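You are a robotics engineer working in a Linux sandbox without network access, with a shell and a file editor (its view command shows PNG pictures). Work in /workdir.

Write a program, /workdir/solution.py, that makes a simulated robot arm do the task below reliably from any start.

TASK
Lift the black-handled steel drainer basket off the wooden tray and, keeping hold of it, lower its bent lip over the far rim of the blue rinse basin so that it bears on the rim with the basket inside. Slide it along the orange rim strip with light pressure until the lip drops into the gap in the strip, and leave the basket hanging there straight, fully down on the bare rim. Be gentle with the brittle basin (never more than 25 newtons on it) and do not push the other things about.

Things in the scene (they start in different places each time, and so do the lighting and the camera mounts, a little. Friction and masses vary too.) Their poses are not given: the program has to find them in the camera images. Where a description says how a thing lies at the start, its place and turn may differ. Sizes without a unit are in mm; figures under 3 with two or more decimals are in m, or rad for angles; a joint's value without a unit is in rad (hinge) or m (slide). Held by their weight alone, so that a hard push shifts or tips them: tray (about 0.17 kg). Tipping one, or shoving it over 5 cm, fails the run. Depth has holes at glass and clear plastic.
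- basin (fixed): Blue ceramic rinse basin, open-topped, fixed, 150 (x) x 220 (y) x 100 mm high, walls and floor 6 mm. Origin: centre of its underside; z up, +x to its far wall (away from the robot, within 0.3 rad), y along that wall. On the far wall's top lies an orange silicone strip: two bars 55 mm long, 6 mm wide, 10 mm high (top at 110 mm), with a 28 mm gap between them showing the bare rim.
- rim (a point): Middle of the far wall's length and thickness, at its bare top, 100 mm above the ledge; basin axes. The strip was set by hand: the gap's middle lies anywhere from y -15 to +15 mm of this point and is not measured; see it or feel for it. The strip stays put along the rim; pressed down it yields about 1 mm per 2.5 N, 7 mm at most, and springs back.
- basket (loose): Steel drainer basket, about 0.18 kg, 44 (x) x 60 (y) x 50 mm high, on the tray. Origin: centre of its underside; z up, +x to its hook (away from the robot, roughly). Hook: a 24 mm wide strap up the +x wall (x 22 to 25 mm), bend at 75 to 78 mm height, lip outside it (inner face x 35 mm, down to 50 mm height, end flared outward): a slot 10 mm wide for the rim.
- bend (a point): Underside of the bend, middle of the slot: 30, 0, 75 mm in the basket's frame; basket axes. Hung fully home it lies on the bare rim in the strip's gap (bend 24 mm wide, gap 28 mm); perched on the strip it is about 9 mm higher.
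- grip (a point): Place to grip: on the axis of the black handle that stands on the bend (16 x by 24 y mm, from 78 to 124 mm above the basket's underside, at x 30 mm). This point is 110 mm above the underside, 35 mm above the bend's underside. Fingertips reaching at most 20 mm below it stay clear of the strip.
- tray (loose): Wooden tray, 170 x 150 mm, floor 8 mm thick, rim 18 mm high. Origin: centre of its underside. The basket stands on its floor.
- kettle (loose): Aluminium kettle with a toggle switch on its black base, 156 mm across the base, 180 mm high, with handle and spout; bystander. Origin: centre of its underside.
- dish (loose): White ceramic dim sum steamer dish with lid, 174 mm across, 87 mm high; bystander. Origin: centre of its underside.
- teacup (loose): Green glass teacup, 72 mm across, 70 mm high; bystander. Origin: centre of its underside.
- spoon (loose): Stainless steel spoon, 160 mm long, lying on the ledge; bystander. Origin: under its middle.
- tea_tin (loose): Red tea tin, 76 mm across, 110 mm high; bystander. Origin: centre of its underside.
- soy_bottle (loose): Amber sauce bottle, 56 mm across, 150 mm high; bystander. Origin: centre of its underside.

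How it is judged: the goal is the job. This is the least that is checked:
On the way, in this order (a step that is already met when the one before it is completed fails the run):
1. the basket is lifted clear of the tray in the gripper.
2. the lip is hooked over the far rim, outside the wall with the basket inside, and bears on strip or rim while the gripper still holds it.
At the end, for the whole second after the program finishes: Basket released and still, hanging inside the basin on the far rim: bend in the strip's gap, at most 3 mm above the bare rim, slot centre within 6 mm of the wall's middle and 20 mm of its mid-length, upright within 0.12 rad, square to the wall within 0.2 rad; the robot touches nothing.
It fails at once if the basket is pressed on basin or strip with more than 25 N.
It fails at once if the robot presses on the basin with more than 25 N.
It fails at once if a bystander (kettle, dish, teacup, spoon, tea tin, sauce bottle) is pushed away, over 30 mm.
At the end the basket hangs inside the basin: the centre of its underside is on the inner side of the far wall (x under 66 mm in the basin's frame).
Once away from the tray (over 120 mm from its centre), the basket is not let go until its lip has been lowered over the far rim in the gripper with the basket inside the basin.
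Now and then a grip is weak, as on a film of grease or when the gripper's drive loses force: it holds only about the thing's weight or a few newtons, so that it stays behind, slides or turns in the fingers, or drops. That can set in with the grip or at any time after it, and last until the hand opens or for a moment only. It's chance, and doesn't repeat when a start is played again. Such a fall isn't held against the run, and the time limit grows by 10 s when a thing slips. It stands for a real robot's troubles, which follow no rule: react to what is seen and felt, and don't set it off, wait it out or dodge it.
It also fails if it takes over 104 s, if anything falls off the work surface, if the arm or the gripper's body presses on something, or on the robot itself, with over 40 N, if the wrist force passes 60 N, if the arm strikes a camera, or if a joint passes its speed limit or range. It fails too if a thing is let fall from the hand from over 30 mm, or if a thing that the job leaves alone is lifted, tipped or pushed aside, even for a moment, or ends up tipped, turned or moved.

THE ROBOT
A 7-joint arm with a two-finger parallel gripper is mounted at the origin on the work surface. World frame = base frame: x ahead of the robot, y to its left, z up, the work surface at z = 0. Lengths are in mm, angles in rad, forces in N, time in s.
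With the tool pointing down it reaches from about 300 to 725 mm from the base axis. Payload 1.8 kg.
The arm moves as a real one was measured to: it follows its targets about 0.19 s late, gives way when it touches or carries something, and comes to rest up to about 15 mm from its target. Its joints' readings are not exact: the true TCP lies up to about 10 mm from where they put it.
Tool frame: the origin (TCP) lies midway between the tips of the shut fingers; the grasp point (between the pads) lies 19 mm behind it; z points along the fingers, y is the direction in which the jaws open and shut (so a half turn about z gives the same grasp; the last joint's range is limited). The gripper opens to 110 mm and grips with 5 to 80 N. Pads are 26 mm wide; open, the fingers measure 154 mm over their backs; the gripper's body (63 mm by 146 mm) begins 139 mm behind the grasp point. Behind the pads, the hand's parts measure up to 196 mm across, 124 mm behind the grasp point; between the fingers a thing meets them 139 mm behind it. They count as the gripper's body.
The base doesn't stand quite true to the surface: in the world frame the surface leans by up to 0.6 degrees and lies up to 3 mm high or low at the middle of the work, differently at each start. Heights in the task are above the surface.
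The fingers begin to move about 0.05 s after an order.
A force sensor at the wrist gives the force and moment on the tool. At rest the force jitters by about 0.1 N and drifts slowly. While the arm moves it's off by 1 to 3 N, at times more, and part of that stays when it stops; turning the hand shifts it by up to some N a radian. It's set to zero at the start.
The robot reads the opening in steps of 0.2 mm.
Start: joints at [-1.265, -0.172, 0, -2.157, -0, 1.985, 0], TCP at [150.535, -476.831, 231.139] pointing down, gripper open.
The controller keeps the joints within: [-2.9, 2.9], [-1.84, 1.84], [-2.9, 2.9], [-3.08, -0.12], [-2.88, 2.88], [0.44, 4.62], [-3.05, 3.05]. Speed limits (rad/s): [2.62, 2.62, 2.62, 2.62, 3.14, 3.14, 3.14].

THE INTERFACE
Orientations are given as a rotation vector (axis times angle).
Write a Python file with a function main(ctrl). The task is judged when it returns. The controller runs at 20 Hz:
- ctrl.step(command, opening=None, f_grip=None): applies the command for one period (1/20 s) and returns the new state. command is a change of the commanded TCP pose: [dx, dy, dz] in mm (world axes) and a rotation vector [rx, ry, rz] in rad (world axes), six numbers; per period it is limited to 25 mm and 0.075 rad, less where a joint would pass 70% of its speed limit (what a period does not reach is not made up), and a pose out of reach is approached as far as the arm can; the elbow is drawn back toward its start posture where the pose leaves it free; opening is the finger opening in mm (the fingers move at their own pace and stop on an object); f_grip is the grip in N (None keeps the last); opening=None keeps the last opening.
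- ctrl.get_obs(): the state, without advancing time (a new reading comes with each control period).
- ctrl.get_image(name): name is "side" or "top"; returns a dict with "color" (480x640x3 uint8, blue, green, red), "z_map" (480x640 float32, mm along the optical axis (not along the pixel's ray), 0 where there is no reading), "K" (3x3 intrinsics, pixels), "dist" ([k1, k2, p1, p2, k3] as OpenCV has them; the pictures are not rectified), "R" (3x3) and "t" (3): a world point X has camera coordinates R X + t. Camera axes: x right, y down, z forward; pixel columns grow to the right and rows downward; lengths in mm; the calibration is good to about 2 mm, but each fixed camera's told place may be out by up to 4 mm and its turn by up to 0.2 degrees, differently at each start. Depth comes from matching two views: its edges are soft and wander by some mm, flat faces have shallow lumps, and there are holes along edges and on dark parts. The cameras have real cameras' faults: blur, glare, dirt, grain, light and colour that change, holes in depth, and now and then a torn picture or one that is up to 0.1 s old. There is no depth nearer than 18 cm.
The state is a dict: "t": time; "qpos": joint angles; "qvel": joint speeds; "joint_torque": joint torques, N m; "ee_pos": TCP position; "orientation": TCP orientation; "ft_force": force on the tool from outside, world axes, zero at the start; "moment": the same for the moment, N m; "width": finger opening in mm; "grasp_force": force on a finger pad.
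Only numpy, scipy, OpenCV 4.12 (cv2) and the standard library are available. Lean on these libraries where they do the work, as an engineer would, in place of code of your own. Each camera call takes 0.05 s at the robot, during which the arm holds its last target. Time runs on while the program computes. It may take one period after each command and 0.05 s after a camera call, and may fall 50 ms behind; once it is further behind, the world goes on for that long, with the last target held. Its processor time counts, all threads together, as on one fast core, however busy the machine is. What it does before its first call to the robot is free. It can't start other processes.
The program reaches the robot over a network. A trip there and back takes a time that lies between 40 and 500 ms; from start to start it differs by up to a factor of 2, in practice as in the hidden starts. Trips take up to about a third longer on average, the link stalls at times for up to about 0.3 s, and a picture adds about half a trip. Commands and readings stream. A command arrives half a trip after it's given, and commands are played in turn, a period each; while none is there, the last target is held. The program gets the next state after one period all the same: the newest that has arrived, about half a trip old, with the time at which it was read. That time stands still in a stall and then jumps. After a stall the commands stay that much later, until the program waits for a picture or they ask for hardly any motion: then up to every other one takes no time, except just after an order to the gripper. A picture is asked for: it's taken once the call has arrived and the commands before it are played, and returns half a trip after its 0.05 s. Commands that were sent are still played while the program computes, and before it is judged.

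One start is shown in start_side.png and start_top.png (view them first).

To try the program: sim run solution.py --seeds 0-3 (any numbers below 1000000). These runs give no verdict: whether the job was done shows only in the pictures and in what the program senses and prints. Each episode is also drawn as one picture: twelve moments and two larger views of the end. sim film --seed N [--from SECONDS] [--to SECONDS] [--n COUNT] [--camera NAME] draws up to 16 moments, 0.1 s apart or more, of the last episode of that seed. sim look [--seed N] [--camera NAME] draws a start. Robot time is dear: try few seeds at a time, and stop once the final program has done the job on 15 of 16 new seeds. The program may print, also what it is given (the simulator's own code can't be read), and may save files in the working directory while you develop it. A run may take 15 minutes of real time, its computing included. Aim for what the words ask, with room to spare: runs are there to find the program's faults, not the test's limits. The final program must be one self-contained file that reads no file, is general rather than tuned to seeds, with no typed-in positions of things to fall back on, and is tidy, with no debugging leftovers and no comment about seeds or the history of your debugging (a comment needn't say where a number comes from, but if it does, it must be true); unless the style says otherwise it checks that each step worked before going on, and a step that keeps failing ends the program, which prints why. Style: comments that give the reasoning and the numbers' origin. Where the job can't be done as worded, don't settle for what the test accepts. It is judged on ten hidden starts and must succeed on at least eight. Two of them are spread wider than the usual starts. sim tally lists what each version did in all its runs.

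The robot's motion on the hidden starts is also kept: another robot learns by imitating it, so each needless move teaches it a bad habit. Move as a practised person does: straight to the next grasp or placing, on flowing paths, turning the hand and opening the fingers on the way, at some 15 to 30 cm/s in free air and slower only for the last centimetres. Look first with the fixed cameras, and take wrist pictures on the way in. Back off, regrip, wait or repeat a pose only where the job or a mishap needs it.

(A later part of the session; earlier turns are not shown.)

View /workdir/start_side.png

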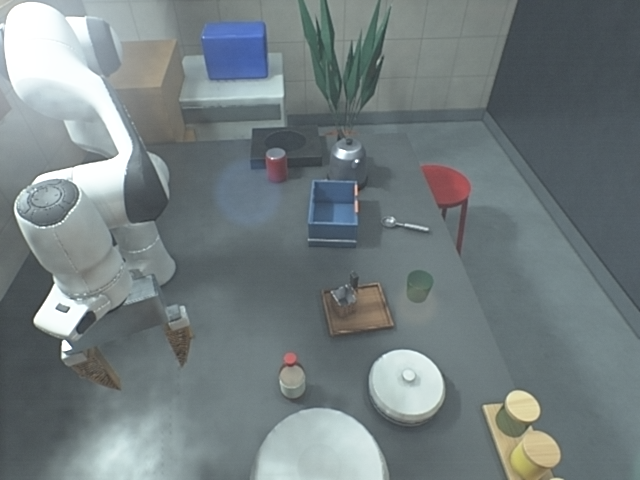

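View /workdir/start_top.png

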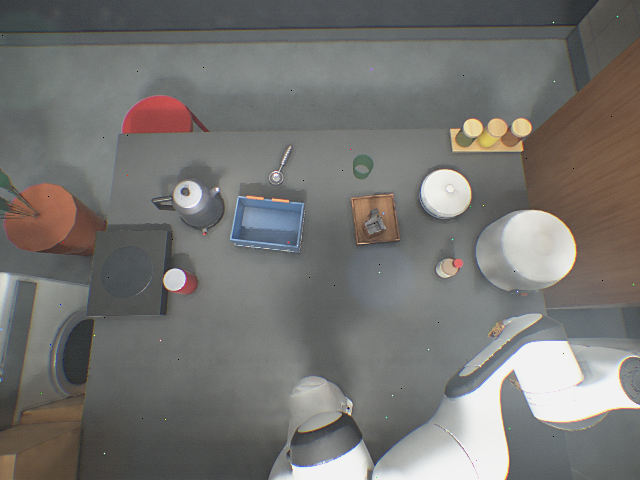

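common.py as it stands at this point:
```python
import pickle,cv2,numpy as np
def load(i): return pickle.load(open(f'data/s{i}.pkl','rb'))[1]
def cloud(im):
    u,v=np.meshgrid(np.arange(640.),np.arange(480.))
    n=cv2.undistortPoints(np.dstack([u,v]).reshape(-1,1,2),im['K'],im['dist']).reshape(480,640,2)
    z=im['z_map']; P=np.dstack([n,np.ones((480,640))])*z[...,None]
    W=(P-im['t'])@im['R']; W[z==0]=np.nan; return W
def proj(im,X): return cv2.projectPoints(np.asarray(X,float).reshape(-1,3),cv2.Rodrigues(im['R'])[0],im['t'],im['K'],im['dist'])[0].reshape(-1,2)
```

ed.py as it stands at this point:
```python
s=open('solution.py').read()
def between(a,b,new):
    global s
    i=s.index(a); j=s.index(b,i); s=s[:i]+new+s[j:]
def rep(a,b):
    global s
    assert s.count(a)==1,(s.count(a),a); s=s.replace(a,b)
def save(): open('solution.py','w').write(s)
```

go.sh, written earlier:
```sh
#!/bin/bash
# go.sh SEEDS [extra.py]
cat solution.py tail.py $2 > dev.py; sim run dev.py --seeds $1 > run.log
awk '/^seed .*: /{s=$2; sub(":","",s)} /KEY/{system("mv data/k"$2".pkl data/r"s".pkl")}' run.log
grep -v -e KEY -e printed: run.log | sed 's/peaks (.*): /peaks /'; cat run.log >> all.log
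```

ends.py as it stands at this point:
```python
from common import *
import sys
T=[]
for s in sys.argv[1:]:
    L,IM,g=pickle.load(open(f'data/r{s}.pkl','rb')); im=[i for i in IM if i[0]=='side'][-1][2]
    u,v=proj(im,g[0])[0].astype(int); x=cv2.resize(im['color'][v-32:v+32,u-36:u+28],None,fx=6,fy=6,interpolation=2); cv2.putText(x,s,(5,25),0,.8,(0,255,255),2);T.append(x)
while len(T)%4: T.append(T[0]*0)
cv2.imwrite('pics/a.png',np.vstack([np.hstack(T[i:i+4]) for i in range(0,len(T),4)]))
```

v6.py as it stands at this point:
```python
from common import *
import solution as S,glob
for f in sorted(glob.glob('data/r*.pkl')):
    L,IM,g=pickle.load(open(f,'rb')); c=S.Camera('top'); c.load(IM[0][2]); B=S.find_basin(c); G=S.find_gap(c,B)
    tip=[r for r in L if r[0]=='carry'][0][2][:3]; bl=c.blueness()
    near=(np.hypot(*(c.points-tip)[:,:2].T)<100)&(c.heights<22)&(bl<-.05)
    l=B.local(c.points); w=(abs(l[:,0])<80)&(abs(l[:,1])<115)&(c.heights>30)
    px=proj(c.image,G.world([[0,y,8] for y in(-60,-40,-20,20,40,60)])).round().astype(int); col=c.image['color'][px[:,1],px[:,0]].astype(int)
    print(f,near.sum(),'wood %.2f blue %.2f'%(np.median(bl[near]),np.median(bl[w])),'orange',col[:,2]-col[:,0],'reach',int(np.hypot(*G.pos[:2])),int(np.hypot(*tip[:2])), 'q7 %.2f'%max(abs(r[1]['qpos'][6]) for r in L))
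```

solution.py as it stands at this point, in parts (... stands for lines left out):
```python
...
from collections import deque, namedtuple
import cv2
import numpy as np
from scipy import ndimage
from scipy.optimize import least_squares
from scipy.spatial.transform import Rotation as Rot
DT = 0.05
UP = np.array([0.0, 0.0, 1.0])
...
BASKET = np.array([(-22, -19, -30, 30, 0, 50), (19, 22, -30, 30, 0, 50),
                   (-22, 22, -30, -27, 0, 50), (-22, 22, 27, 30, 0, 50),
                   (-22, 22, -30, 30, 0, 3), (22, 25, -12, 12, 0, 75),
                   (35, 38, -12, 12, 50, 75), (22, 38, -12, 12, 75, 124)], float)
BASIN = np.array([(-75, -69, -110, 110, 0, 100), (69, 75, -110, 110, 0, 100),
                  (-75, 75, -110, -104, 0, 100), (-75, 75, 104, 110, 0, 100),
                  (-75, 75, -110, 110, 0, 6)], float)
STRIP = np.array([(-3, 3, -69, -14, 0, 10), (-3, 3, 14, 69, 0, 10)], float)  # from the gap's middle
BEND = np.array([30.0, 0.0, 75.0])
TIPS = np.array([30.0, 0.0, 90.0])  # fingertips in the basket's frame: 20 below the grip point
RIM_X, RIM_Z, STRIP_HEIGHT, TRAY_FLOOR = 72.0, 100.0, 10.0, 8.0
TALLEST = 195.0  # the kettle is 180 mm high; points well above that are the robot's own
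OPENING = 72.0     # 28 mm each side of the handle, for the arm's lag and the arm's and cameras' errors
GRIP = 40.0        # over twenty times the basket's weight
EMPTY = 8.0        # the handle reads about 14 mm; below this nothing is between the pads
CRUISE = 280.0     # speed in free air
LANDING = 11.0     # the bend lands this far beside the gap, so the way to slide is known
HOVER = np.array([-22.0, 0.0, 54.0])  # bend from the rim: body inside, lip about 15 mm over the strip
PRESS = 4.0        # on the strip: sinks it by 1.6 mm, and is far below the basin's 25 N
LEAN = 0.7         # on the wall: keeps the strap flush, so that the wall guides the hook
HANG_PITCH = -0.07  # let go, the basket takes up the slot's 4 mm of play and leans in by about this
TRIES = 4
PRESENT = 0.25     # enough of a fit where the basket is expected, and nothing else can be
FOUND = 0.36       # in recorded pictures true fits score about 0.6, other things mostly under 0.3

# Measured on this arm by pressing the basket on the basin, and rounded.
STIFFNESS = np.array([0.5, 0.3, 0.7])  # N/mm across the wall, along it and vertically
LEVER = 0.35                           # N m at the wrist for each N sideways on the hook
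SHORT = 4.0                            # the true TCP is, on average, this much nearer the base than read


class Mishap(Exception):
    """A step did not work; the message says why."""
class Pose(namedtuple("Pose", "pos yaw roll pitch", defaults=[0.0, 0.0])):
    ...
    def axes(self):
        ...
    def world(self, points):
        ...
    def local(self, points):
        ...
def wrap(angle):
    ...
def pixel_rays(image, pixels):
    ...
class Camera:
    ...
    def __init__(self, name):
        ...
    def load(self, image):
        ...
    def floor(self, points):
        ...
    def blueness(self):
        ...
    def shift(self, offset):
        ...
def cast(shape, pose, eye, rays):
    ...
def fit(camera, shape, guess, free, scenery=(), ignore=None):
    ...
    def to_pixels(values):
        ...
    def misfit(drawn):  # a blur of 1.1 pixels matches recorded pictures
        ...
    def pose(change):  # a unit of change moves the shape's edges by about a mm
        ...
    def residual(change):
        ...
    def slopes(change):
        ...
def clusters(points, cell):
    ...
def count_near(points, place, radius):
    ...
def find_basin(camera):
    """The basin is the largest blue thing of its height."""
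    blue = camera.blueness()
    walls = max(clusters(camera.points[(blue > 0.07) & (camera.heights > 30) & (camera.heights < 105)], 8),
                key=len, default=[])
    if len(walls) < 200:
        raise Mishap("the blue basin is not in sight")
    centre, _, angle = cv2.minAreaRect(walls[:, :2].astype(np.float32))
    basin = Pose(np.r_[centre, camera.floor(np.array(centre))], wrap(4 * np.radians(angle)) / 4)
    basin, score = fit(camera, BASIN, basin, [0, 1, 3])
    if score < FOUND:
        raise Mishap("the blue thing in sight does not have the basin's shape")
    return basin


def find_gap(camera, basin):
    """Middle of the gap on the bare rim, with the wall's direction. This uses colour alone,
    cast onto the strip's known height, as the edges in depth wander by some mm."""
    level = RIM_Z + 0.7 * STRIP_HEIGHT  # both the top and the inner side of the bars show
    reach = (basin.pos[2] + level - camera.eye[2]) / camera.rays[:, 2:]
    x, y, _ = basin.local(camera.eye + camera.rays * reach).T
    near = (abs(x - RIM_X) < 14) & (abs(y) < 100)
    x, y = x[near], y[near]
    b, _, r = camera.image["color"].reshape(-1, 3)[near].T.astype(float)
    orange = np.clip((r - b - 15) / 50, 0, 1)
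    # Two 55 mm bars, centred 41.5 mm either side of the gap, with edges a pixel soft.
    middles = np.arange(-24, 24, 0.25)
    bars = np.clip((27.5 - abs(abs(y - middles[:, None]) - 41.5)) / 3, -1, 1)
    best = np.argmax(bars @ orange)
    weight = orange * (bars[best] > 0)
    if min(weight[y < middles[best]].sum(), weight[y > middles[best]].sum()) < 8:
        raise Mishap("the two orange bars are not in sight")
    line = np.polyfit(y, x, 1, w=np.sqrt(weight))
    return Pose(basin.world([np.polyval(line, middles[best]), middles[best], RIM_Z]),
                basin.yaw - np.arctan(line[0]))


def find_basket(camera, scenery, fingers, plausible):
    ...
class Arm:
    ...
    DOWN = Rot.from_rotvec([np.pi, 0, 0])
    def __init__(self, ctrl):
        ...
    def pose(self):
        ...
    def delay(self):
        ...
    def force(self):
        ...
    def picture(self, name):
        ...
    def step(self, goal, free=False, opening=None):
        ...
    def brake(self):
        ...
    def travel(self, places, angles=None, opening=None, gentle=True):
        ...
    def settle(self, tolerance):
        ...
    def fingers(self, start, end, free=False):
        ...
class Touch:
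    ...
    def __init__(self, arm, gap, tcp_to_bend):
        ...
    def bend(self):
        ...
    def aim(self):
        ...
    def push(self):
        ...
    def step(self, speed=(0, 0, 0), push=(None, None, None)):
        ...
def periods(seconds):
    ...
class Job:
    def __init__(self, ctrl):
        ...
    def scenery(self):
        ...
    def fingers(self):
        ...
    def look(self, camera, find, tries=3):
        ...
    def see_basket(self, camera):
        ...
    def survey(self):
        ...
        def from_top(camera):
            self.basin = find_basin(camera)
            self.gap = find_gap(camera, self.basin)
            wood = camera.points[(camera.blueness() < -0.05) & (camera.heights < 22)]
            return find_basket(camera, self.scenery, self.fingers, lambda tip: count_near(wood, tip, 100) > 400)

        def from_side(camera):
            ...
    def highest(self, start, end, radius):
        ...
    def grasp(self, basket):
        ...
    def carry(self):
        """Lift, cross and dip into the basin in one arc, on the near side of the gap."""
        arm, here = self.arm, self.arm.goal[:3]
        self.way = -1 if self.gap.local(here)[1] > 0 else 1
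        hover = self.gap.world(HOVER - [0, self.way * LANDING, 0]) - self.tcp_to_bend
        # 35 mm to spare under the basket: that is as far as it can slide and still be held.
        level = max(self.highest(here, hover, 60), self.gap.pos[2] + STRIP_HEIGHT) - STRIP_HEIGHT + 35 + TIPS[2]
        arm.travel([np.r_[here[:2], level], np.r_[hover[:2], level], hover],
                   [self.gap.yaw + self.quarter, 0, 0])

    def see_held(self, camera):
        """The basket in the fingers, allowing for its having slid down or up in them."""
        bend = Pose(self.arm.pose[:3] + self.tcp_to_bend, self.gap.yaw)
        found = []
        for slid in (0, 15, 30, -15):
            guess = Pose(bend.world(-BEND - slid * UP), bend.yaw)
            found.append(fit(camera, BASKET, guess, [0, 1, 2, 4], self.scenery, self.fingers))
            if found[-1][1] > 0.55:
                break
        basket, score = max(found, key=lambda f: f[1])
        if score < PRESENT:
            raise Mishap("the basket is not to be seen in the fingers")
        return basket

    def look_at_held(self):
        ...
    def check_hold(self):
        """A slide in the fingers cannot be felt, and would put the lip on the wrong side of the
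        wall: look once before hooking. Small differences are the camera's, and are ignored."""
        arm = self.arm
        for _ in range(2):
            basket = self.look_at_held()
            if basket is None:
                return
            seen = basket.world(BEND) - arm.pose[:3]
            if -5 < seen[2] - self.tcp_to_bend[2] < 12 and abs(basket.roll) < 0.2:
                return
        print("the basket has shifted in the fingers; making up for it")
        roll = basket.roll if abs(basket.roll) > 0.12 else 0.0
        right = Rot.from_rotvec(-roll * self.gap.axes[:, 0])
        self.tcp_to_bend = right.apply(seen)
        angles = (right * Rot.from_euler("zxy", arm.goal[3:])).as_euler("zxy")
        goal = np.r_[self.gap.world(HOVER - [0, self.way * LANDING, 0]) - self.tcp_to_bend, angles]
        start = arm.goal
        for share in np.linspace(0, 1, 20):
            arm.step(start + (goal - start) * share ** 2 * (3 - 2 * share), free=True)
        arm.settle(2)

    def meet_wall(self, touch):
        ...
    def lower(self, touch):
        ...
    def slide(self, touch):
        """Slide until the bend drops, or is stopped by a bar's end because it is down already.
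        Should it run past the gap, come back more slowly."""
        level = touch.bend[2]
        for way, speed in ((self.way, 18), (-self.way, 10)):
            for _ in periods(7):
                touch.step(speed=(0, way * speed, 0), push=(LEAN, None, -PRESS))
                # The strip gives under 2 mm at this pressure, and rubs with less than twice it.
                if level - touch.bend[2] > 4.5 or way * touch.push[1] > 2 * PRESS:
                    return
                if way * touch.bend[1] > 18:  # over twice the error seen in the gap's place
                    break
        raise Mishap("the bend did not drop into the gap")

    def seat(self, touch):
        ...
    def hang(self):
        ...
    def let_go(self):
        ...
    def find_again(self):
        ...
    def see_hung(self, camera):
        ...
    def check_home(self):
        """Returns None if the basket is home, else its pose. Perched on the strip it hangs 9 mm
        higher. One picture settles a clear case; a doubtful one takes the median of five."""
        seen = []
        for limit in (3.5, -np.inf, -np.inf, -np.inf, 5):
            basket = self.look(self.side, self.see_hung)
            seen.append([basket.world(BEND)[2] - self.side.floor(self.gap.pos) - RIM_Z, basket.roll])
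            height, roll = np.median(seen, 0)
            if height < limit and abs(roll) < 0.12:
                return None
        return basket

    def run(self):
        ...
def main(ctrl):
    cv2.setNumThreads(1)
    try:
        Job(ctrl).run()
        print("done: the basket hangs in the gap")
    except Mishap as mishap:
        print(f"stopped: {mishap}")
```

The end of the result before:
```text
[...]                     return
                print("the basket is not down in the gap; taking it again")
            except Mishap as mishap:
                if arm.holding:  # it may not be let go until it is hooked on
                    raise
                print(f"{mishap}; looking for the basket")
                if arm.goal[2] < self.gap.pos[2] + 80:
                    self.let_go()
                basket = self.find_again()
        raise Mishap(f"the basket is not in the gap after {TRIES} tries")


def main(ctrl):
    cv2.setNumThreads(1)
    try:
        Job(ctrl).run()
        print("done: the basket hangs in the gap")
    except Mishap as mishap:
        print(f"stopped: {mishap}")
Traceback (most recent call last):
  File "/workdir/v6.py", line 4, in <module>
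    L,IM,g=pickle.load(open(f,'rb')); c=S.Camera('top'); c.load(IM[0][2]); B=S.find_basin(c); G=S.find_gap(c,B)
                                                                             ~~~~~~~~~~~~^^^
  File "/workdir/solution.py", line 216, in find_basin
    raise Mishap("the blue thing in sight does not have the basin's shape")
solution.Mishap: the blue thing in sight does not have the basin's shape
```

```bash
cd /workdir; cat > v7.py <<'E'
from common import *
import solution as S
L,IM,g=pickle.load(open('data/r11.pkl','rb'));T=[]
for k in(0,1):
    c=S.Camera('top'); c.load(IM[k][2]); b=c.blueness(); m=(b>.07)&(c.heights>30)&(c.heights<105)
    w=max(S.clusters(c.points[m],8),key=len); print(len(w),cv2.minAreaRect(w[:,:2].astype('f4')))
    a=c.image['color'].copy(); x=a.copy(); x.reshape(-1,3)[c.pixels[m]]=(0,0,255); x[c.image['z_map']==0]=0; T.append(np.hstack([a,x]))
cv2.imwrite('pics/a.png',np.vstack(T))
E
python3 v7.py; sed -i 's/c.load(IM\[0\]\[2\])/c.load(IM[int("r11" in f)][2])/' v6.py; python3 v6.py
```

View /workdir/pics/a.png

```text
374 ((659.9661254882812, -131.4359130859375), (206.81832885742188, 34.36965560913086), 72.43682861328125)
566 ((595.780029296875, -116.81568908691406), (217.58419799804688, 142.9277801513672), 79.75525665283203)
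data/r0.pkl 1624 wood -0.16 blue 0.13 orange [144 141 145 140 140 138] reach 594 611 q7 1.94
data/r1.pkl 1541 wood -0.18 blue 0.12 orange [ 87  95 111 105  92  89] reach 591 507 q7 1.71
data/r10.pkl 1370 wood -0.19 blue 0.15 orange [134 137 134 136 132 136] reach 657 574 q7 1.48
data/r11.pkl 1071 wood -0.10 blue 0.06 orange [78 66 70 64 74 51] reach 677 683 q7 2.14
data/r12.pkl 1546 wood -0.19 blue 0.12 orange [146 123 133 121 125 122] reach 696 606 q7 2.03
data/r13.pkl 1604 wood -0.15 blue 0.09 orange [93 79 95 95 84 95] reach 529 510 q7 2.03
data/r14.pkl 1390 wood -0.12 blue 0.13 orange [86 83 92 92 97 94] reach 663 655 q7 1.46
data/r15.pkl 1525 wood -0.17 blue 0.13 orange [ 99  99 112 116 124 126] reach 532 499 q7 1.91
data/r16.pkl 1243 wood -0.20 blue 0.14 orange [134 125 119 157 127 150] reach 664 631 q7 1.85
data/r17.pkl 1194 wood -0.16 blue 0.16 orange [139 141 143 145 143 147] reach 603 555 q7 2.28
data/r18.pkl 1435 wood -0.15 blue 0.11 orange [93 70 48 73 61 50] reach 654 541 q7 2.11
data/r19.pkl 1698 wood -0.18 blue 0.13 orange [139 130 137 134 133 128] reach 593 571 q7 1.83
data/r2.pkl 1358 wood -0.19 blue 0.15 orange [112 131 136 133 137 107] reach 669 638 q7 2.17
data/r3.pkl 1316 wood -0.18 blue 0.14 orange [119 139 123 107 100  92] reach 663 646 q7 1.68
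data/r4.pkl 1801 wood -0.18 blue 0.11 orange [125 111  89 137  89 104] reach 652 519 q7 2.15
data/r5.pkl 1352 wood -0.17 blue 0.13 orange [102 103 105  86  88  82] reach 576 552 q7 2.04
data/r6.pkl 1653 wood -0.21 blue 0.14 orange [ 94 106 120 131 130 106] reach 688 708 q7 2.45
data/r7.pkl 1580 wood -0.17 blue 0.14 orange [107  99 109 107 105 125] reach 662 598 q7 2.04
data/r8.pkl 1283 wood -0.18 blue 0.14 orange [127 153 127 135 127 106] reach 571 595 q7 1.83
data/r9.pkl 1620 wood -0.14 blue 0.11 orange [ 82 102  90  62  88 102] reach 614 494 q7 1.91
```

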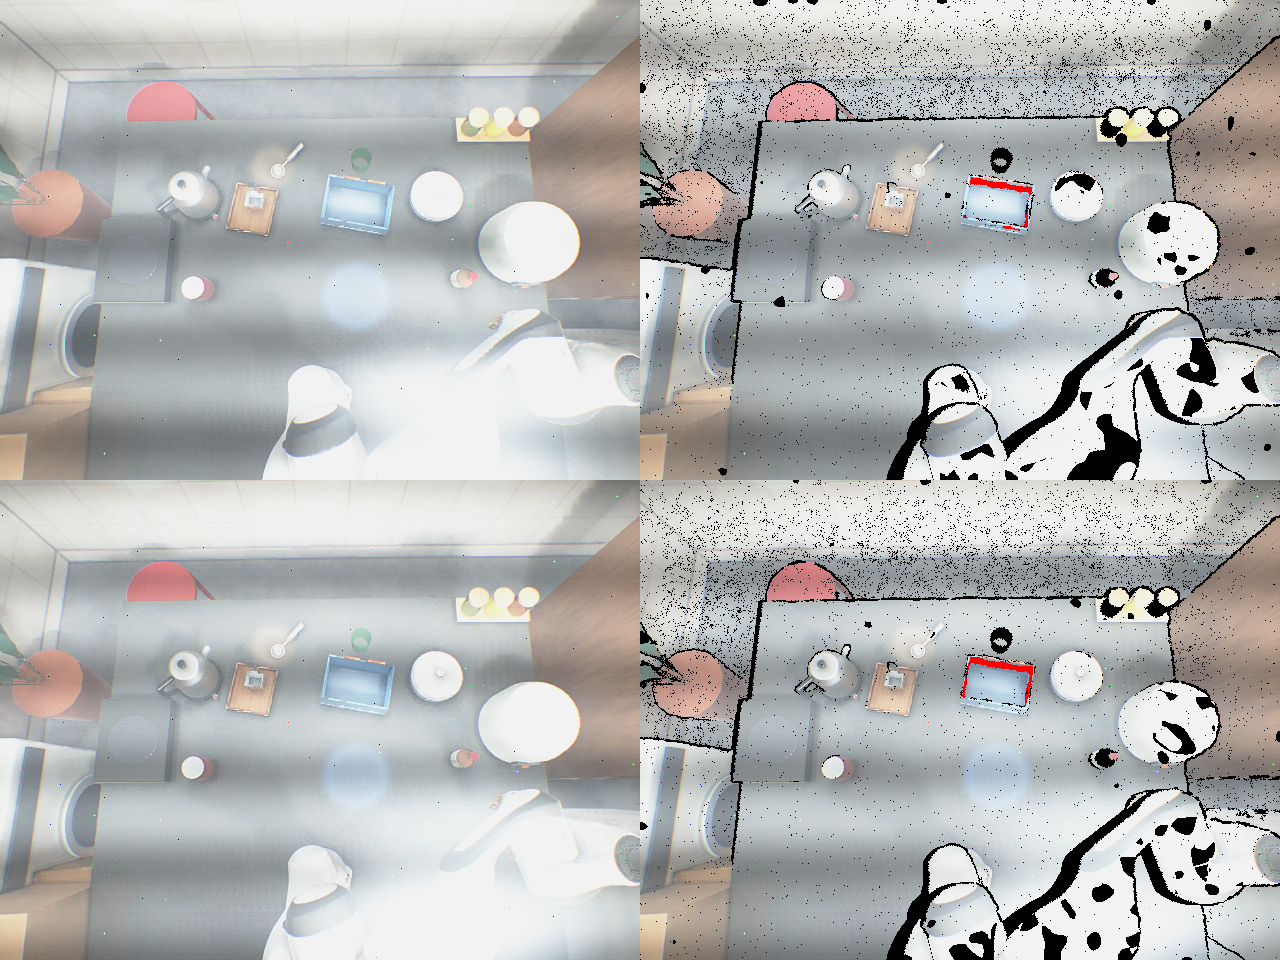

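```bash
cd /workdir; cat > e8.py <<'E'
from ed import *
between('    """The basin is the largest',"    basin = Pose(np.r_[centre",'''    """The basin is the bluish thing of its height whose outline is nearest to 150 x 220 mm.
    Glare can wash its colour out, so ever paler shades are tried too."""
    blue = camera.blueness()
    raised = (camera.heights > 45) & (camera.heights < 105)
    outlines = [cv2.minAreaRect(walls[:, :2].astype(np.float32))
                for shade in (0.08, 0.04, 0.02, 0.005)
                for walls in clusters(camera.points[raised & (blue > shade)], 8) if len(walls) > 200]
    if not outlines:
        raise Mishap("the blue basin is not in sight")
    centre, _, angle = min(outlines, key=lambda outline: np.linalg.norm(np.sort(outline[1]) - [150, 220]))
''')
rep('''    orange = np.clip((r - b - 15) / 50, 0, 1)
''','''    # Scaled between the grey surface beyond the wall and the bars, which fill a tenth of the window.
    warm = r - b - np.median((r - b)[x > RIM_X + 9])
    orange = np.clip((warm / max(np.percentile(warm, 96), 15) - 0.2) / 0.4, 0, 1)
''')
rep("(camera.blueness() < -0.05) & (camera.heights < 22)]","(camera.blueness() < -0.02) & (camera.heights > 4) & (camera.heights < 22)]")
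between("        # 35 mm to spare","        arm.travel([np.r_[here",'''        # The basket's underside passes 25 mm over everything, in case it has slid in the fingers.
        level = max(self.highest(here, hover, 60), self.gap.pos[2] + STRIP_HEIGHT) + 25 + TIPS[2]
''')
between("        seen = []\n","    def run",'''        seen = []
        for pictures, limit in ((1, 3.5), (4, 5.0)):
            for _ in range(pictures):
                basket = self.look(self.side, self.see_hung)
                seen.append([basket.world(BEND)[2] - self.side.floor(self.gap.pos) - RIM_Z, basket.roll])
            height, roll = np.median(seen, 0)
            if height < limit and abs(roll) < 0.12:
                return None
        return basket

''')
rep("A slide in the fingers cannot be felt, and would","A slide in the fingers is hard to feel, and would")
rep('''Returns None if the basket is home''','''Returns None if the basket is home''')
save()
E
python3 e8.py; cat > v6.py <<'E'
from common import *
import solution as S,glob
np.set_printoptions(precision=1,suppress=True,linewidth=200)
rng=np.random.default_rng(0)
for f in sorted(glob.glob('data/r*.pkl')):
    L,IM,g=pickle.load(open(f,'rb')); out=[]
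    tip=[r for r in L if r[0]=='carry'][0][2][:3]
    for fn in (lambda c:c,lambda c:c*.5+120,lambda c:c*.35+rng.normal(0,3,c.shape),lambda c:c*[.85,1,1.15],lambda c:c*[1.15,1,.85]):
        class C:
            def get_obs(s): return L[0][1]
            def get_image(s,n):
                im=dict([i for i in IM if i[0]==n][0][2]); im['color']=np.clip(fn(im['color'].astype(float)),0,255).astype('u1'); return im
        J=S.Job(C())
        try: b=J.survey(); out.append('%.1f %+.3f %.0f |'%(np.linalg.norm(J.gap.pos-g[0]),J.gap.yaw-g[1],np.linalg.norm((b.world(S.BEND)-tip)[:2])))
        except S.Mishap as e: out.append(str(e))
    print(f,*out)
E
python3 v6.py
```

```text
data/r0.pkl 0.4 +0.000 1 | 0.4 +0.000 1 | 0.8 -0.001 1 | 0.3 -0.000 1 | 0.5 +0.001 1 |
data/r1.pkl 0.4 -0.001 0 | 0.5 -0.001 0 | 0.2 -0.000 0 | 0.4 -0.003 0 | 0.5 +0.003 0 |
data/r10.pkl 0.4 -0.001 0 | 0.4 -0.001 0 | 0.2 +0.001 0 | 0.3 -0.001 0 | 0.4 -0.001 0 |
data/r11.pkl 0.9 +0.002 0 | 0.9 +0.002 0 | 1.1 +0.001 0 | 1.0 +0.001 0 | 0.9 +0.002 0 |
data/r12.pkl 0.4 +0.001 4 | 0.2 +0.001 4 | 0.1 -0.001 4 | 0.2 -0.001 4 | 0.1 +0.003 4 |
data/r13.pkl 0.1 +0.000 4 | 0.0 +0.000 4 | 1.2 +0.000 4 | 0.2 -0.000 4 | 0.4 +0.001 4 |
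data/r14.pkl 0.1 -0.000 4 | 0.1 -0.001 4 | 0.3 -0.001 4 | 0.3 -0.000 4 | 0.2 -0.000 4 |
data/r15.pkl 0.2 -0.000 4 | 0.2 -0.000 4 | 0.2 -0.003 4 | 0.2 +0.000 4 | 0.2 -0.001 4 |
data/r16.pkl 0.3 -0.001 4 | 0.5 -0.000 4 | 0.3 -0.000 4 | 0.3 -0.001 4 | 0.3 -0.000 4 |
data/r17.pkl 0.3 -0.002 4 | 0.1 -0.002 4 | 0.1 -0.001 4 | 0.3 -0.002 4 | 0.0 -0.001 4 |
data/r18.pkl 0.4 +0.001 4 | 0.5 +0.000 4 | 0.2 +0.000 4 | 0.4 +0.001 4 | 0.3 +0.000 4 |
data/r19.pkl 0.2 -0.001 4 | 0.2 -0.001 4 | 0.1 -0.000 4 | 0.1 -0.001 4 | 0.2 -0.000 4 |
data/r2.pkl 0.1 -0.001 0 | 0.2 -0.001 0 | 0.0 -0.000 0 | 0.1 -0.001 0 | 0.2 +0.000 0 |
data/r3.pkl the blue thing in sight does not have the basin's shape 0.2 +0.000 0 | 0.2 +0.002 0 | the blue thing in sight does not have the basin's shape 0.4 +0.009 0 |
data/r4.pkl 0.2 +0.001 0 | 0.3 +0.001 0 | 0.1 -0.001 0 | 0.3 -0.000 0 | 0.1 +0.002 0 |
data/r5.pkl 0.1 +0.001 0 | 0.1 +0.001 0 | 0.2 +0.002 0 | 0.3 +0.004 0 | 0.1 +0.000 0 |
data/r6.pkl 0.6 -0.002 1 | 0.8 -0.002 1 | 0.7 -0.002 1 | 0.6 -0.002 1 | the blue thing in sight does not have the basin's shape
data/r7.pkl 0.1 +0.001 0 | 0.0 +0.000 0 | 0.2 +0.004 0 | 0.7 -0.001 0 | 0.6 +0.002 0 |
data/r8.pkl 0.3 +0.001 0 | 0.3 +0.001 0 | 0.4 +0.001 0 | 0.4 -0.000 0 | 0.2 +0.001 0 |
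data/r9.pkl 1.0 +0.000 0 | 1.1 +0.000 0 | 0.5 -0.003 0 | 1.3 -0.002 0 | 0.6 +0.004 0 |
```

```bash
cd /workdir; cat > e9.py <<'E'
from ed import *
between("    if not outlines:","def find_gap",'''    outlines.sort(key=lambda outline: np.linalg.norm(np.sort(outline[1]) - [160, 230]))  # soft edges add 10 mm
    found = []
    for centre, _, angle in outlines[:4]:
        guess = Pose(np.r_[centre, camera.floor(np.array(centre))], wrap(4 * np.radians(angle)) / 4)
        found.append(fit(camera, BASIN, guess, [0, 1, 3]))
        if found[-1][1] > SURE:
            break
    basin, score = max(found, key=lambda f: f[1], default=(None, 0))
    if score < FOUND:
        raise Mishap("the blue basin is not in sight")
    return basin


''')
rep("whose outline is nearest to 150 x 220 mm.","that has its outline and shape.")
rep("found[-1][1] > 0.55","found[-1][1] > SURE")
between("PRESENT = ","\n# Measured on",'''
# Scores of a fit. In recorded pictures true fits score about 0.6, other things mostly under 0.3.
SURE = 0.52     # no need to try another guess
FOUND = 0.36
PRESENT = 0.25  # enough where the basket is expected and nothing else can be
''')
save()
E
python3 e9.py; python3 v6.py | grep -e r3 -e r6 -e r11 -e sight; ./go.sh 100-107 | grep -v -e drawn -e let_go -e carry; python3 ends.py $(seq 100 107)
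```

View /workdir/pics/a.png

```text
data/r11.pkl 0.9 +0.002 0 | 0.9 +0.001 0 | 1.1 +0.001 0 | 1.0 +0.001 0 | 0.9 +0.002 0 |
data/r3.pkl the blue basin is not in sight 0.2 +0.000 0 | 0.2 +0.002 0 | the blue basin is not in sight 0.4 +0.009 0 |
data/r6.pkl 0.6 -0.002 1 | 0.8 -0.002 1 | 0.7 -0.002 1 | 0.6 -0.002 1 | 0.7 +0.000 1 |
seed 100: ran (19.41 s, 0.34 s of it while the program computed)
  peaks {'wrist_N': 3.78, 'joint_speed': 0.29}
      0.8 survey gap [ 664.2 -196.6   97.5] -0.17 basket [614.3 161.7   4.4] 0.38 delay 12
      6.2 grasp err [ 0.7 -3.4 -1.  -1.3 -1.4 -0.5] w 14.6 g 29
      9.3 see_held seen [-28.7  10.1  59.4] yaw 0.00 roll -0.02 sc [0.65] vs hand [-3.6 -4.   2.5]
     10.9 meet_wall bend [ 2.1 15.6 53.1] push [ 0.9  0.1 -0.5] tilt [ 0.1 -0.7]
     13.3 lower bend [ 2.8 17.2  8.3] push [ 1.7  0.2 -3.1] tilt [1.6 1.3]
     15.0 slide bend [ 1.  -3.   3.6] push [ 0.  -0.5 -0.1] tilt [1.8 0.7]
     16.1 seat bend [ 1.2 -2.4  0.1] push [ 0.4  0.1 -1.9] tilt [2.  0.5]
     17.9 see_hung seen [ 0.  -7.4  0.5] yaw 0.00 roll 0.04 sc [0.65]
    done: the basket hangs in the gap
seed 101: ran (19.53 s, 0.73 s of it while the program computed)
  peaks {'wrist_N': 4.93, 'joint_speed': 0.27}
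      1.1 survey gap [489.7  93.4  92.5] 0.15 basket [ 438.8 -256.2    3. ] -0.05 delay 15
      6.1 grasp err [-1.8 -1.8  1.5 -0.1 -0.1 -0.2] w 14.1 g 38
      9.2 see_held seen [-30.6 -28.3  58.3] yaw 0.00 roll 0.05 sc [0.65] vs hand [-1.2 -6.1  4.3]
     11.2 meet_wall bend [  0.8 -15.7  50.8] push [ 0.9  0.2 -0.4] tilt [2.1 0.3]
     13.2 lower bend [  0.7 -15.5  10. ] push [ 1.8  0.2 -3.2] tilt [2. 2.]
     15.0 slide bend [-0.   2.3  5.5] push [ 0.2  3.2 -1.1] tilt [1.1 1.3]
     16.3 seat bend [ 0.8 -0.4  1.1] push [ 0.2 -0.2 -2. ] tilt [0.6 0.7]
     18.1 see_hung seen [-3.9 -1.9  2.1] yaw 0.00 roll -0.03 sc [0.62]
    done: the basket hangs in the gap
seed 102: ran (17.71 s, 0.29 s of it while the program computed)
  peaks {'wrist_N': 6.43, 'joint_speed': 0.25}
      0.8 survey gap [ 497.1 -224.    95.5] -0.02 basket [480.7  84.5   5.9] 0.12 delay 11
      5.8 grasp err [-0.5 -0.1  1.2 -0.1 -0.   0.1] w 14.1 g 40
      8.8 see_held seen [-20.2   7.3  57.4] yaw 0.00 roll -0.02 sc [0.7] vs hand [ 2.2 -0.9  3.6]
     10.2 meet_wall bend [-3.1  9.7 50.2] push [ 1.1 -0.1  0.3] tilt [-1.1  0.6]
     12.1 lower bend [-2.9  7.7 10. ] push [ 1.8 -0.4 -3.1] tilt [-0.7  1.9]
     13.3 slide bend [-4.4 -2.6  5.2] push [-0.1 -1.7 -0.4] tilt [-0.5  1.3]
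     14.4 seat bend [-3.3 -2.5  1.4] push [ 0.8 -0.6 -2.3] tilt [0.  1.1]
     16.2 see_hung seen [-4.3 -4.5  1.2] yaw 0.00 roll 0.00 sc [0.62]
    done: the basket hangs in the gap
seed 103: ran (17.53 s, 0.38 s of it while the program computed)
  peaks {'wrist_N': 5.27, 'joint_speed': 0.22}
      0.7 survey gap [531.7  95.9 100.4] 0.32 basket [ 408.  -264.2    7.7] 0.14 delay 10
      4.5 grasp err [-0.7 -0.1  2.  -0.1  0.1  0.1] w 14.1 g 36
      7.6 see_held seen [-23.6 -15.4  58.8] yaw 0.00 roll 0.02 sc [0.71] vs hand [ 0.8 -1.8  5.3]
      9.3 meet_wall bend [-0.1 -9.7 50.4] push [0.8 0.  0.1] tilt [2.1 0.3]
     11.2 lower bend [  0.3 -10.3   9.6] push [ 1.9 -0.3 -3.3] tilt [1.8 1.9]
     12.6 slide bend [-0.   1.6  4.7] push [-0.1  2.2  0. ] tilt [1.  1.2]
     14.1 seat bend [-1.2 -0.2  1. ] push [ 0.4 -0.2 -1.9] tilt [0.7 0.8]
     16.1 see_hung seen [-2.3 -0.   0.3] yaw 0.00 roll -0.03 sc [0.67]
    done: the basket hangs in the gap
seed 104: ran (19.74 s, 0.28 s of it while the program computed)
  peaks {'wrist_N': 3.68, 'joint_speed': 0.32}
      0.8 survey gap [ 597.  -121.2   99.5] -0.12 basket [520.4 230.2   9.4] 0.10 delay 11
      6.3 grasp err [ 3.2 -2.2 -2.3 -0.2 -1.1 -0.6] w 13.8 g 40
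      9.3 see_held seen [-30.8   3.6  61.5] yaw 0.00 roll 0.09 sc [0.62] vs hand [-4.9 -6.9  4.2]
     11.2 meet_wall bend [ 4.6 10.8 53.6] push [ 0.9 -0.   0.2] tilt [-0.4 -0.7]
     13.7 lower bend [ 5.3 11.3  9.1] push [ 1.7  0.1 -3.1] tilt [0.4 1.5]
     15.1 slide bend [ 3.5 -4.1  4.5] push [ 0.  -0.5 -0. ] tilt [0.6 1.1]
     16.3 seat bend [ 4.5 -3.2  0.9] push [ 0.3 -0.  -1.8] tilt [1.  0.6]
     18.3 see_hung seen [-3.  -7.6  1.1] yaw 0.00 roll 0.07 sc [0.66]
    done: the basket hangs in the gap
seed 105: ran (20.58 s, 0.2 s of it while the program computed)
  peaks {'wrist_N': 4.36, 'joint_speed': 0.35}
      1.5 survey gap [705.6 -40.9 102.5] 0.10 basket [624.  242.4  11. ] 0.01 delay 9
      7.0 grasp err [ 3.2  1.5 -4.4 -0.8 -0.1  0.3] w 14.1 g 34
      9.8 see_held seen [-27.1  -0.6  61.3] yaw 0.00 roll -0.03 sc [0.52] vs hand [-0.5 -9.4  4.4]
     11.4 meet_wall bend [-5.4  9.5 52.8] push [ 0.9  0.  -0.2] tilt [ 0.1 -0.2]
     13.7 lower bend [-5.2 10.3  9.9] push [ 1.5 -0.  -3.3] tilt [0.2 1.2]
     15.5 slide bend [-7.3 -3.4  5.3] push [-0.1 -1.5 -0.3] tilt [0.7 0.9]
     16.9 seat bend [-6.3  0.   1.8] push [ 0.2  0.4 -1.8] tilt [1.8 0.4]
     19.2 see_hung seen [-8.1 -7.5  0.9] yaw 0.00 roll 0.01 sc [0.45]
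    done: the basket hangs in the gap
seed 106: ran (17.97 s, 0.25 s of it while the program computed)
  peaks {'wrist_N': 4.21, 'joint_speed': 0.27}
      0.7 survey gap [608.2 126.6  99.7] 0.08 basket [ 519.3 -203.7    5.8] -0.06 delay 10
      5.1 grasp err [ 1.7 -1.9 -2.7 -0.1 -0.6  0.3] w 14.1 g 40
      8.3 see_held seen [-28.7 -20.1  56.8] yaw 0.00 roll 0.07 sc [0.52] vs hand [-4.9 -5.   4.5]
      9.7 meet_wall bend [  2.5 -15.5  49.7] push [ 0.9 -0.1 -0.1] tilt [ 0.1 -0.4]
     11.7 lower bend [  2.6 -17.3   9.3] push [ 1.9 -0.3 -3.2] tilt [-1.4  1.6]
     13.9 slide bend [0.6 5.6 4.7] push [-0.   2.6 -0.9] tilt [-1.7  0.8]
     14.7 seat bend [1.4 9.1 2.6] push [ 0.3 -0.4 -1.9] tilt [-1.5  0.5]
     16.5 see_hung seen [-3.4  4.3 -0.6] yaw 0.00 roll -0.07 sc [0.57]
    done: the basket hangs in the gap
seed 107: ran (17.43 s, 0.23 s of it while the program computed)
  peaks {'wrist_N': 4.58, 'joint_speed': 0.27}
      0.8 survey gap [ 605.7 -179.5   98.1] 0.24 basket [508.5 117.8   3.9] 0.23 delay 11
      6.1 grasp err [ 2.1  0.3  0.  -0.  -0.4 -0.1] w 15.1 g 14
      9.1 see_held seen [-27.4   8.8  57.5] yaw 0.00 roll 0.01 sc [0.69] vs hand [-0.  -0.4  5.1]
     10.5 meet_wall bend [-0.2  7.7 50. ] push [ 1.4  0.  -0.5] tilt [-0.3  0.4]
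     12.7 lower bend [0.2 7.1 8.2] push [ 1.5 -0.4 -3.1] tilt [0.5 2.3]
     13.7 slide bend [-1.4 -1.   2.6] push [ 0.1 -0.5 -0.7] tilt [0.5 1.9]
     14.2 seat bend [-1.5 -0.8  0.1] push [ 0.5 -0.6 -1.9] tilt [0.7 2.1]
     16.0 see_hung seen [-2.   1.  -1.2] yaw 0.00 roll -0.01 sc [0.68]
    done: the basket hangs in the gap
8 run
```

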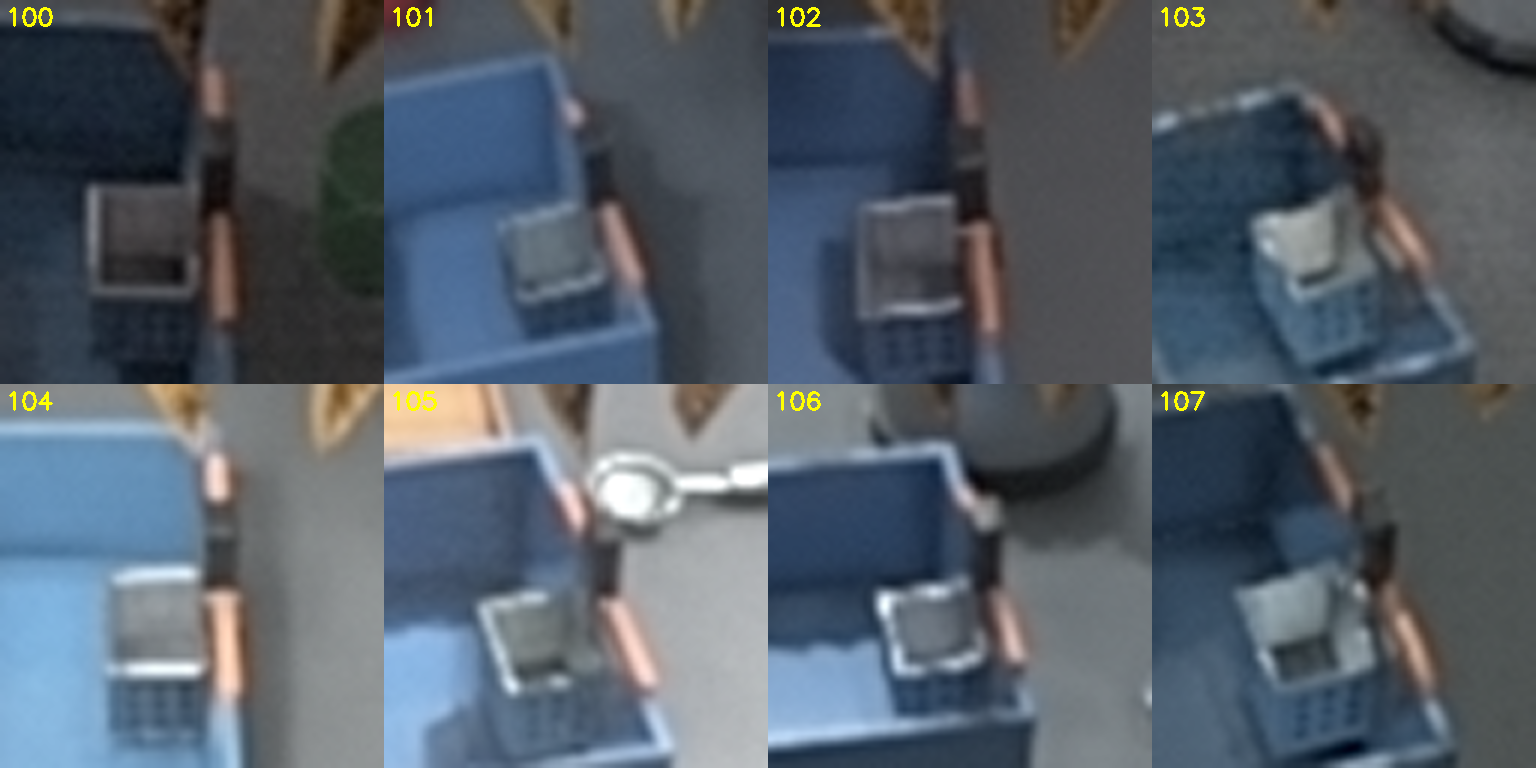

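```bash
cd /workdir; cat > v7.py <<'E'
from common import *
import solution as S
np.set_printoptions(precision=1,suppress=True,linewidth=200)
f0=S.fit
def f(*a,**k):
    r=f0(*a,**k); print('  fit',a[0].name,a[2].pos,'%.2f ->'%a[2].yaw,r[0].pos,'%.2f sc %.2f'%(r[0].yaw,r[1])); return r
S.fit=f;T=[]
for s in(3,105):
    L,IM,g=pickle.load(open(f'data/r{s}.pkl','rb')); print([(i[0],i[1]) for i in IM]); it=iter(IM)
    c=S.Camera('top'); c.load(IM[0][2]); b=c.blueness()
    for sh in(.08,.04,.02,.005):
        print(sh,[(len(w),np.hstack(cv2.minAreaRect(w[:,:2].astype('f4')))) for w in S.clusters(c.points[(b>sh)&(c.heights>45)&(c.heights<105)],8) if len(w)>40])
    class C:
        def get_obs(s): return L[0][1]
        def get_image(q,n): return next(it)[2] if s==105 else IM[0][2]
    try: S.Job(C()).survey()
    except S.Mishap as e: print(e)
    for k in(0,1):
        im=IM[k][2]; z=cloud(im)[...,2]; h=cv2.applyColorMap(np.clip(np.nan_to_num(z)*1.9+20,0,255).astype('uint8'),cv2.COLORMAP_TURBO); h[np.isnan(z)]=0
        T.append(np.vstack([im['color'][130:330,190:440],h[130:330,190:440]]))
cv2.imwrite('pics/a.png',cv2.resize(np.hstack(T),None,fx=2,fy=2))
E
python3 v7.py | awk '!s[$0]++'
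```

View /workdir/pics/a.png

```text
[('top', 'survey'), ('side', 'survey'), ('side', ''), ('side', '')]
0.08 [(462, array([512.6, 151.6, 242.9, 104.9,  72.6])), (277, array([647.3, 131.7,  34.2, 176.3,   0.1]))]
0.04 [(556, array([525. , 171.9, 277.7, 130.7,  64.5])), (290, array([648.2, 132.6,  25.3, 176.2,   3.7]))]
0.02 [(49, array([334. , 509.3,  10.2,  97. ,  89.4])), (41, array([352.8, 739. ,  12.7,  77.9,  87.2])), (875, array([416.3, 619.4, 159.4, 156.1,   6.6])), (54, array([438.6, 509.3,  10.1,  92.8,  89.1])), (561, array([525. , 171.9, 277.7, 130.7,  64.5])), (106, array([618.5, 486.6,  40.2, 139.8,  19. ])), (296, array([648.1, 132.6,  25.4, 176.2,   3.8]))]
0.005 [(173, array([419.8, 509.7,  14.2, 268.6,  89.8])), (93, array([344.6, 738. ,  15.9, 113.3,  86.2])), (1928, array([409.7, 619.5, 179.5, 181.8,  40.1])), (561, array([525. , 171.9, 277.7, 130.7,  64.5])), (437, array([641.4, 455.5,  78.6, 198.6,  41.4])), (297, array([648.1, 132.6,  25.4, 176.2,   3.8]))]
  fit top [409.7 619.5  -0.6] 0.70 -> [409.8 619.2  -0.6] 0.70 sc 0.10
  fit top [525.  171.9   0.6] -0.45 -> [535.5 159.1   0.6] -0.75 sc -0.36
the blue basin is not in sight
[('top', 'survey'), ('side', 'survey'), ('side', 'survey'), ('side', 'survey'), ('side', ''), ('side', '')]
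0.08 [(860, array([635.1, -42.2, 166.6, 226.2,   7. ]))]
0.04 [(117, array([395.9, 514.1, 211.8,  13. ,   0. ])), (960, array([639. , -42.2, 173.5, 227.9,   5. ]))]
0.02 [(143, array([395.9, 515.8,  13.9, 211.8,  89. ])), (64, array([343.2, 746.3,  13. , 101.5,  88.5])), (91, array([433.9, 565.4, 136.7,  43.7,   2.7])), (968, array([641.6, -41.9, 178.9, 229.9,   3.8]))]
0.005 [(195, array([399.1, 516.6,  16.7, 218.4,  89.5])), (91, array([350. , 746.2,  15.7, 114.8,  90. ])), (1789, array([427.3, 625.7, 166.7, 169.6,  27.7])), (973, array([641.6, -41.9, 178.9, 229.9,   3.8])), (118, array([593.7, 454.4,  33. , 125.1,   3.4]))]
  fit top [635.1 -42.2   2.5] 0.12 -> [631.9 -40.    2.5] 0.09 sc 0.62
  fit top [619.4 246.8  16.4] -0.26 -> [624.  242.4   9.8] 0.01 sc 0.52
  fit side [624.  242.4  11. ] 0.01 -> [620.  230.5  11.5] 0.10 sc 0.35
  fit side [624.  242.4  11. ] 0.01 -> [619.  229.6  13.1] 0.16 sc 0.36
  fit side [624.  242.4  11. ] 0.01 -> [619.2 229.5  11.5] 0.10 sc 0.35
```

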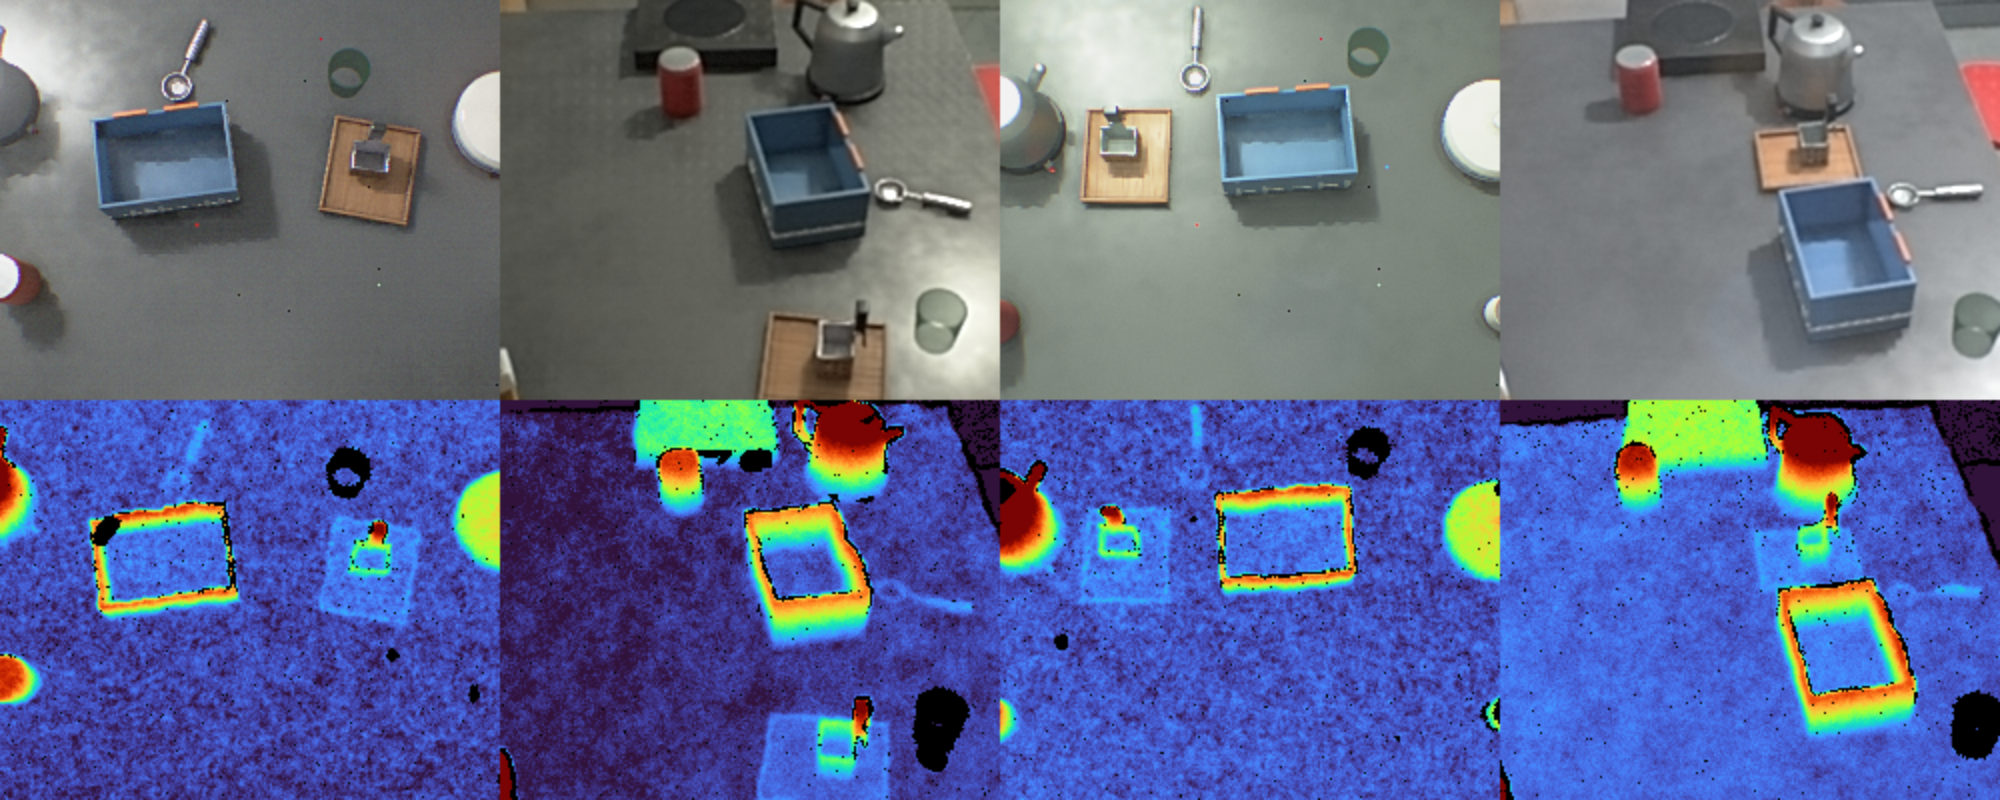

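```bash
cd /workdir; cat > e10.py <<'E'
from ed import *
rep("Glare can wash its colour out, so ever paler shades are tried too.","Glare can wash its colour out and holes in depth can break its walls apart, so paler shades\n    and a coarser grouping are tried too.")
rep("for shade in (0.08, 0.04, 0.02, 0.005)\n","for shade in (0.08, 0.04, 0.02, 0.005) for cell in (8, 30)\n")
rep("(blue > shade)], 8)","(blue > shade)], cell)")
rep("    outlines = [cv2","    outlines = {cv2")
rep("if len(walls) > 200]","if len(walls) > 200}")
between("    outlines.sort(","        guess = Pose(np.r_[centre",'''    size = [160, 230]  # 150 x 220 mm, and soft edges add about 10
    found = []
    for centre, _, angle in sorted(outlines, key=lambda o: np.linalg.norm(np.sort(o[1]) - size))[:5]:
''')
rep('''            if score < FOUND:
                raise Mishap("the basket is hidden''','''            if score < PRESENT:
                raise Mishap("the basket is hidden''')
rep('''                return None
        return basket
''','''                print(f"done: the basket hangs in the gap (bend seen {height:+.1f} mm from the rim)")
                return None
        return basket
''')
rep('''        print("done: the basket hangs in the gap")
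''','')
rep("# over twice the error seen in the gap's place","# about twice the worst error seen in the gap's place")
save()
E
python3 e10.py; python3 v6.py > off.log; grep -c . off.log; grep sight off.log; awk '{for(i=2;i<=NF;i+=4) if($i>1.5) {print; break}}' off.log; sim run solution.py --seeds 200-207 | tee fin1.log | grep -v printed
```

```text
28
data/r105.pkl 5.1 +0.000 8 | 5.2 +0.000 8 | 5.1 +0.001 8 | 5.0 -0.001 8 | 5.3 +0.001 8 |
data/r9.pkl 1.0 +0.000 0 | 0.9 +0.000 0 | 1.7 +0.002 0 | 1.3 -0.002 0 | 0.5 +0.003 0 |
seed 200: ran (18.32 s, 0.26 s of it while the program computed)
  peaks (forces smoothed over 0.04 s; joint_speed as a share of its limit): {'wrist_N': 4.1, 'joint_speed': 0.29}
    done: the basket hangs in the gap (bend seen -2.7 mm from the rim)
seed 201: ran (19.4 s, 0.24 s of it while the program computed)
  peaks (forces smoothed over 0.04 s; joint_speed as a share of its limit): {'wrist_N': 3.68, 'joint_speed': 0.33}
    done: the basket hangs in the gap (bend seen -1.9 mm from the rim)
seed 202: ran (17.57 s, 0.2 s of it while the program computed)
  peaks (forces smoothed over 0.04 s; joint_speed as a share of its limit): {'wrist_N': 3.84, 'joint_speed': 0.3}
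    done: the basket hangs in the gap (bend seen -0.2 mm from the rim)
seed 203: ran (21.71 s, 0.33 s of it while the program computed)
  peaks (forces smoothed over 0.04 s; joint_speed as a share of its limit): {'wrist_N': 3.55, 'joint_speed': 0.32}
    done: the basket hangs in the gap (bend seen +0.4 mm from the rim)
seed 204: ran (19.81 s, 0.36 s of it while the program computed)
  peaks (forces smoothed over 0.04 s; joint_speed as a share of its limit): {'wrist_N': 4.17, 'joint_speed': 0.38}
    done: the basket hangs in the gap (bend seen +0.2 mm from the rim)
seed 205: ran (16.91 s, 0.2 s of it while the program computed)
  peaks (forces smoothed over 0.04 s; joint_speed as a share of its limit): {'wrist_N': 3.59, 'joint_speed': 0.23}
    done: the basket hangs in the gap (bend seen +1.2 mm from the rim)
seed 206: ran (18.72 s, 0.25 s of it while the program computed)
  peaks (forces smoothed over 0.04 s; joint_speed as a share of its limit): {'wrist_N': 4.55, 'joint_speed': 0.31}
    done: the basket hangs in the gap (bend seen +2.0 mm from the rim)
seed 207: ran (17.87 s, 0.28 s of it while the program computed)
  peaks (forces smoothed over 0.04 s; joint_speed as a share of its limit): {'wrist_N': 4.96, 'joint_speed': 0.3}
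    done: the basket hangs in the gap (bend seen +0.2 mm from the rim)
seed 200 drawn, picture: /workdir/pics/film_47_200.png
seed 201 drawn, picture: /workdir/pics/film_47_201.png
seed 202 drawn, picture: /workdir/pics/film_47_202.png
seed 203 drawn, picture: /workdir/pics/film_47_203.png
seed 204 drawn, picture: /workdir/pics/film_47_204.png
seed 205 drawn, picture: /workdir/pics/film_47_205.png
seed 206 drawn, picture: /workdir/pics/film_47_206.png
seed 207 drawn, picture: /workdir/pics/film_47_207.png
8 run
```

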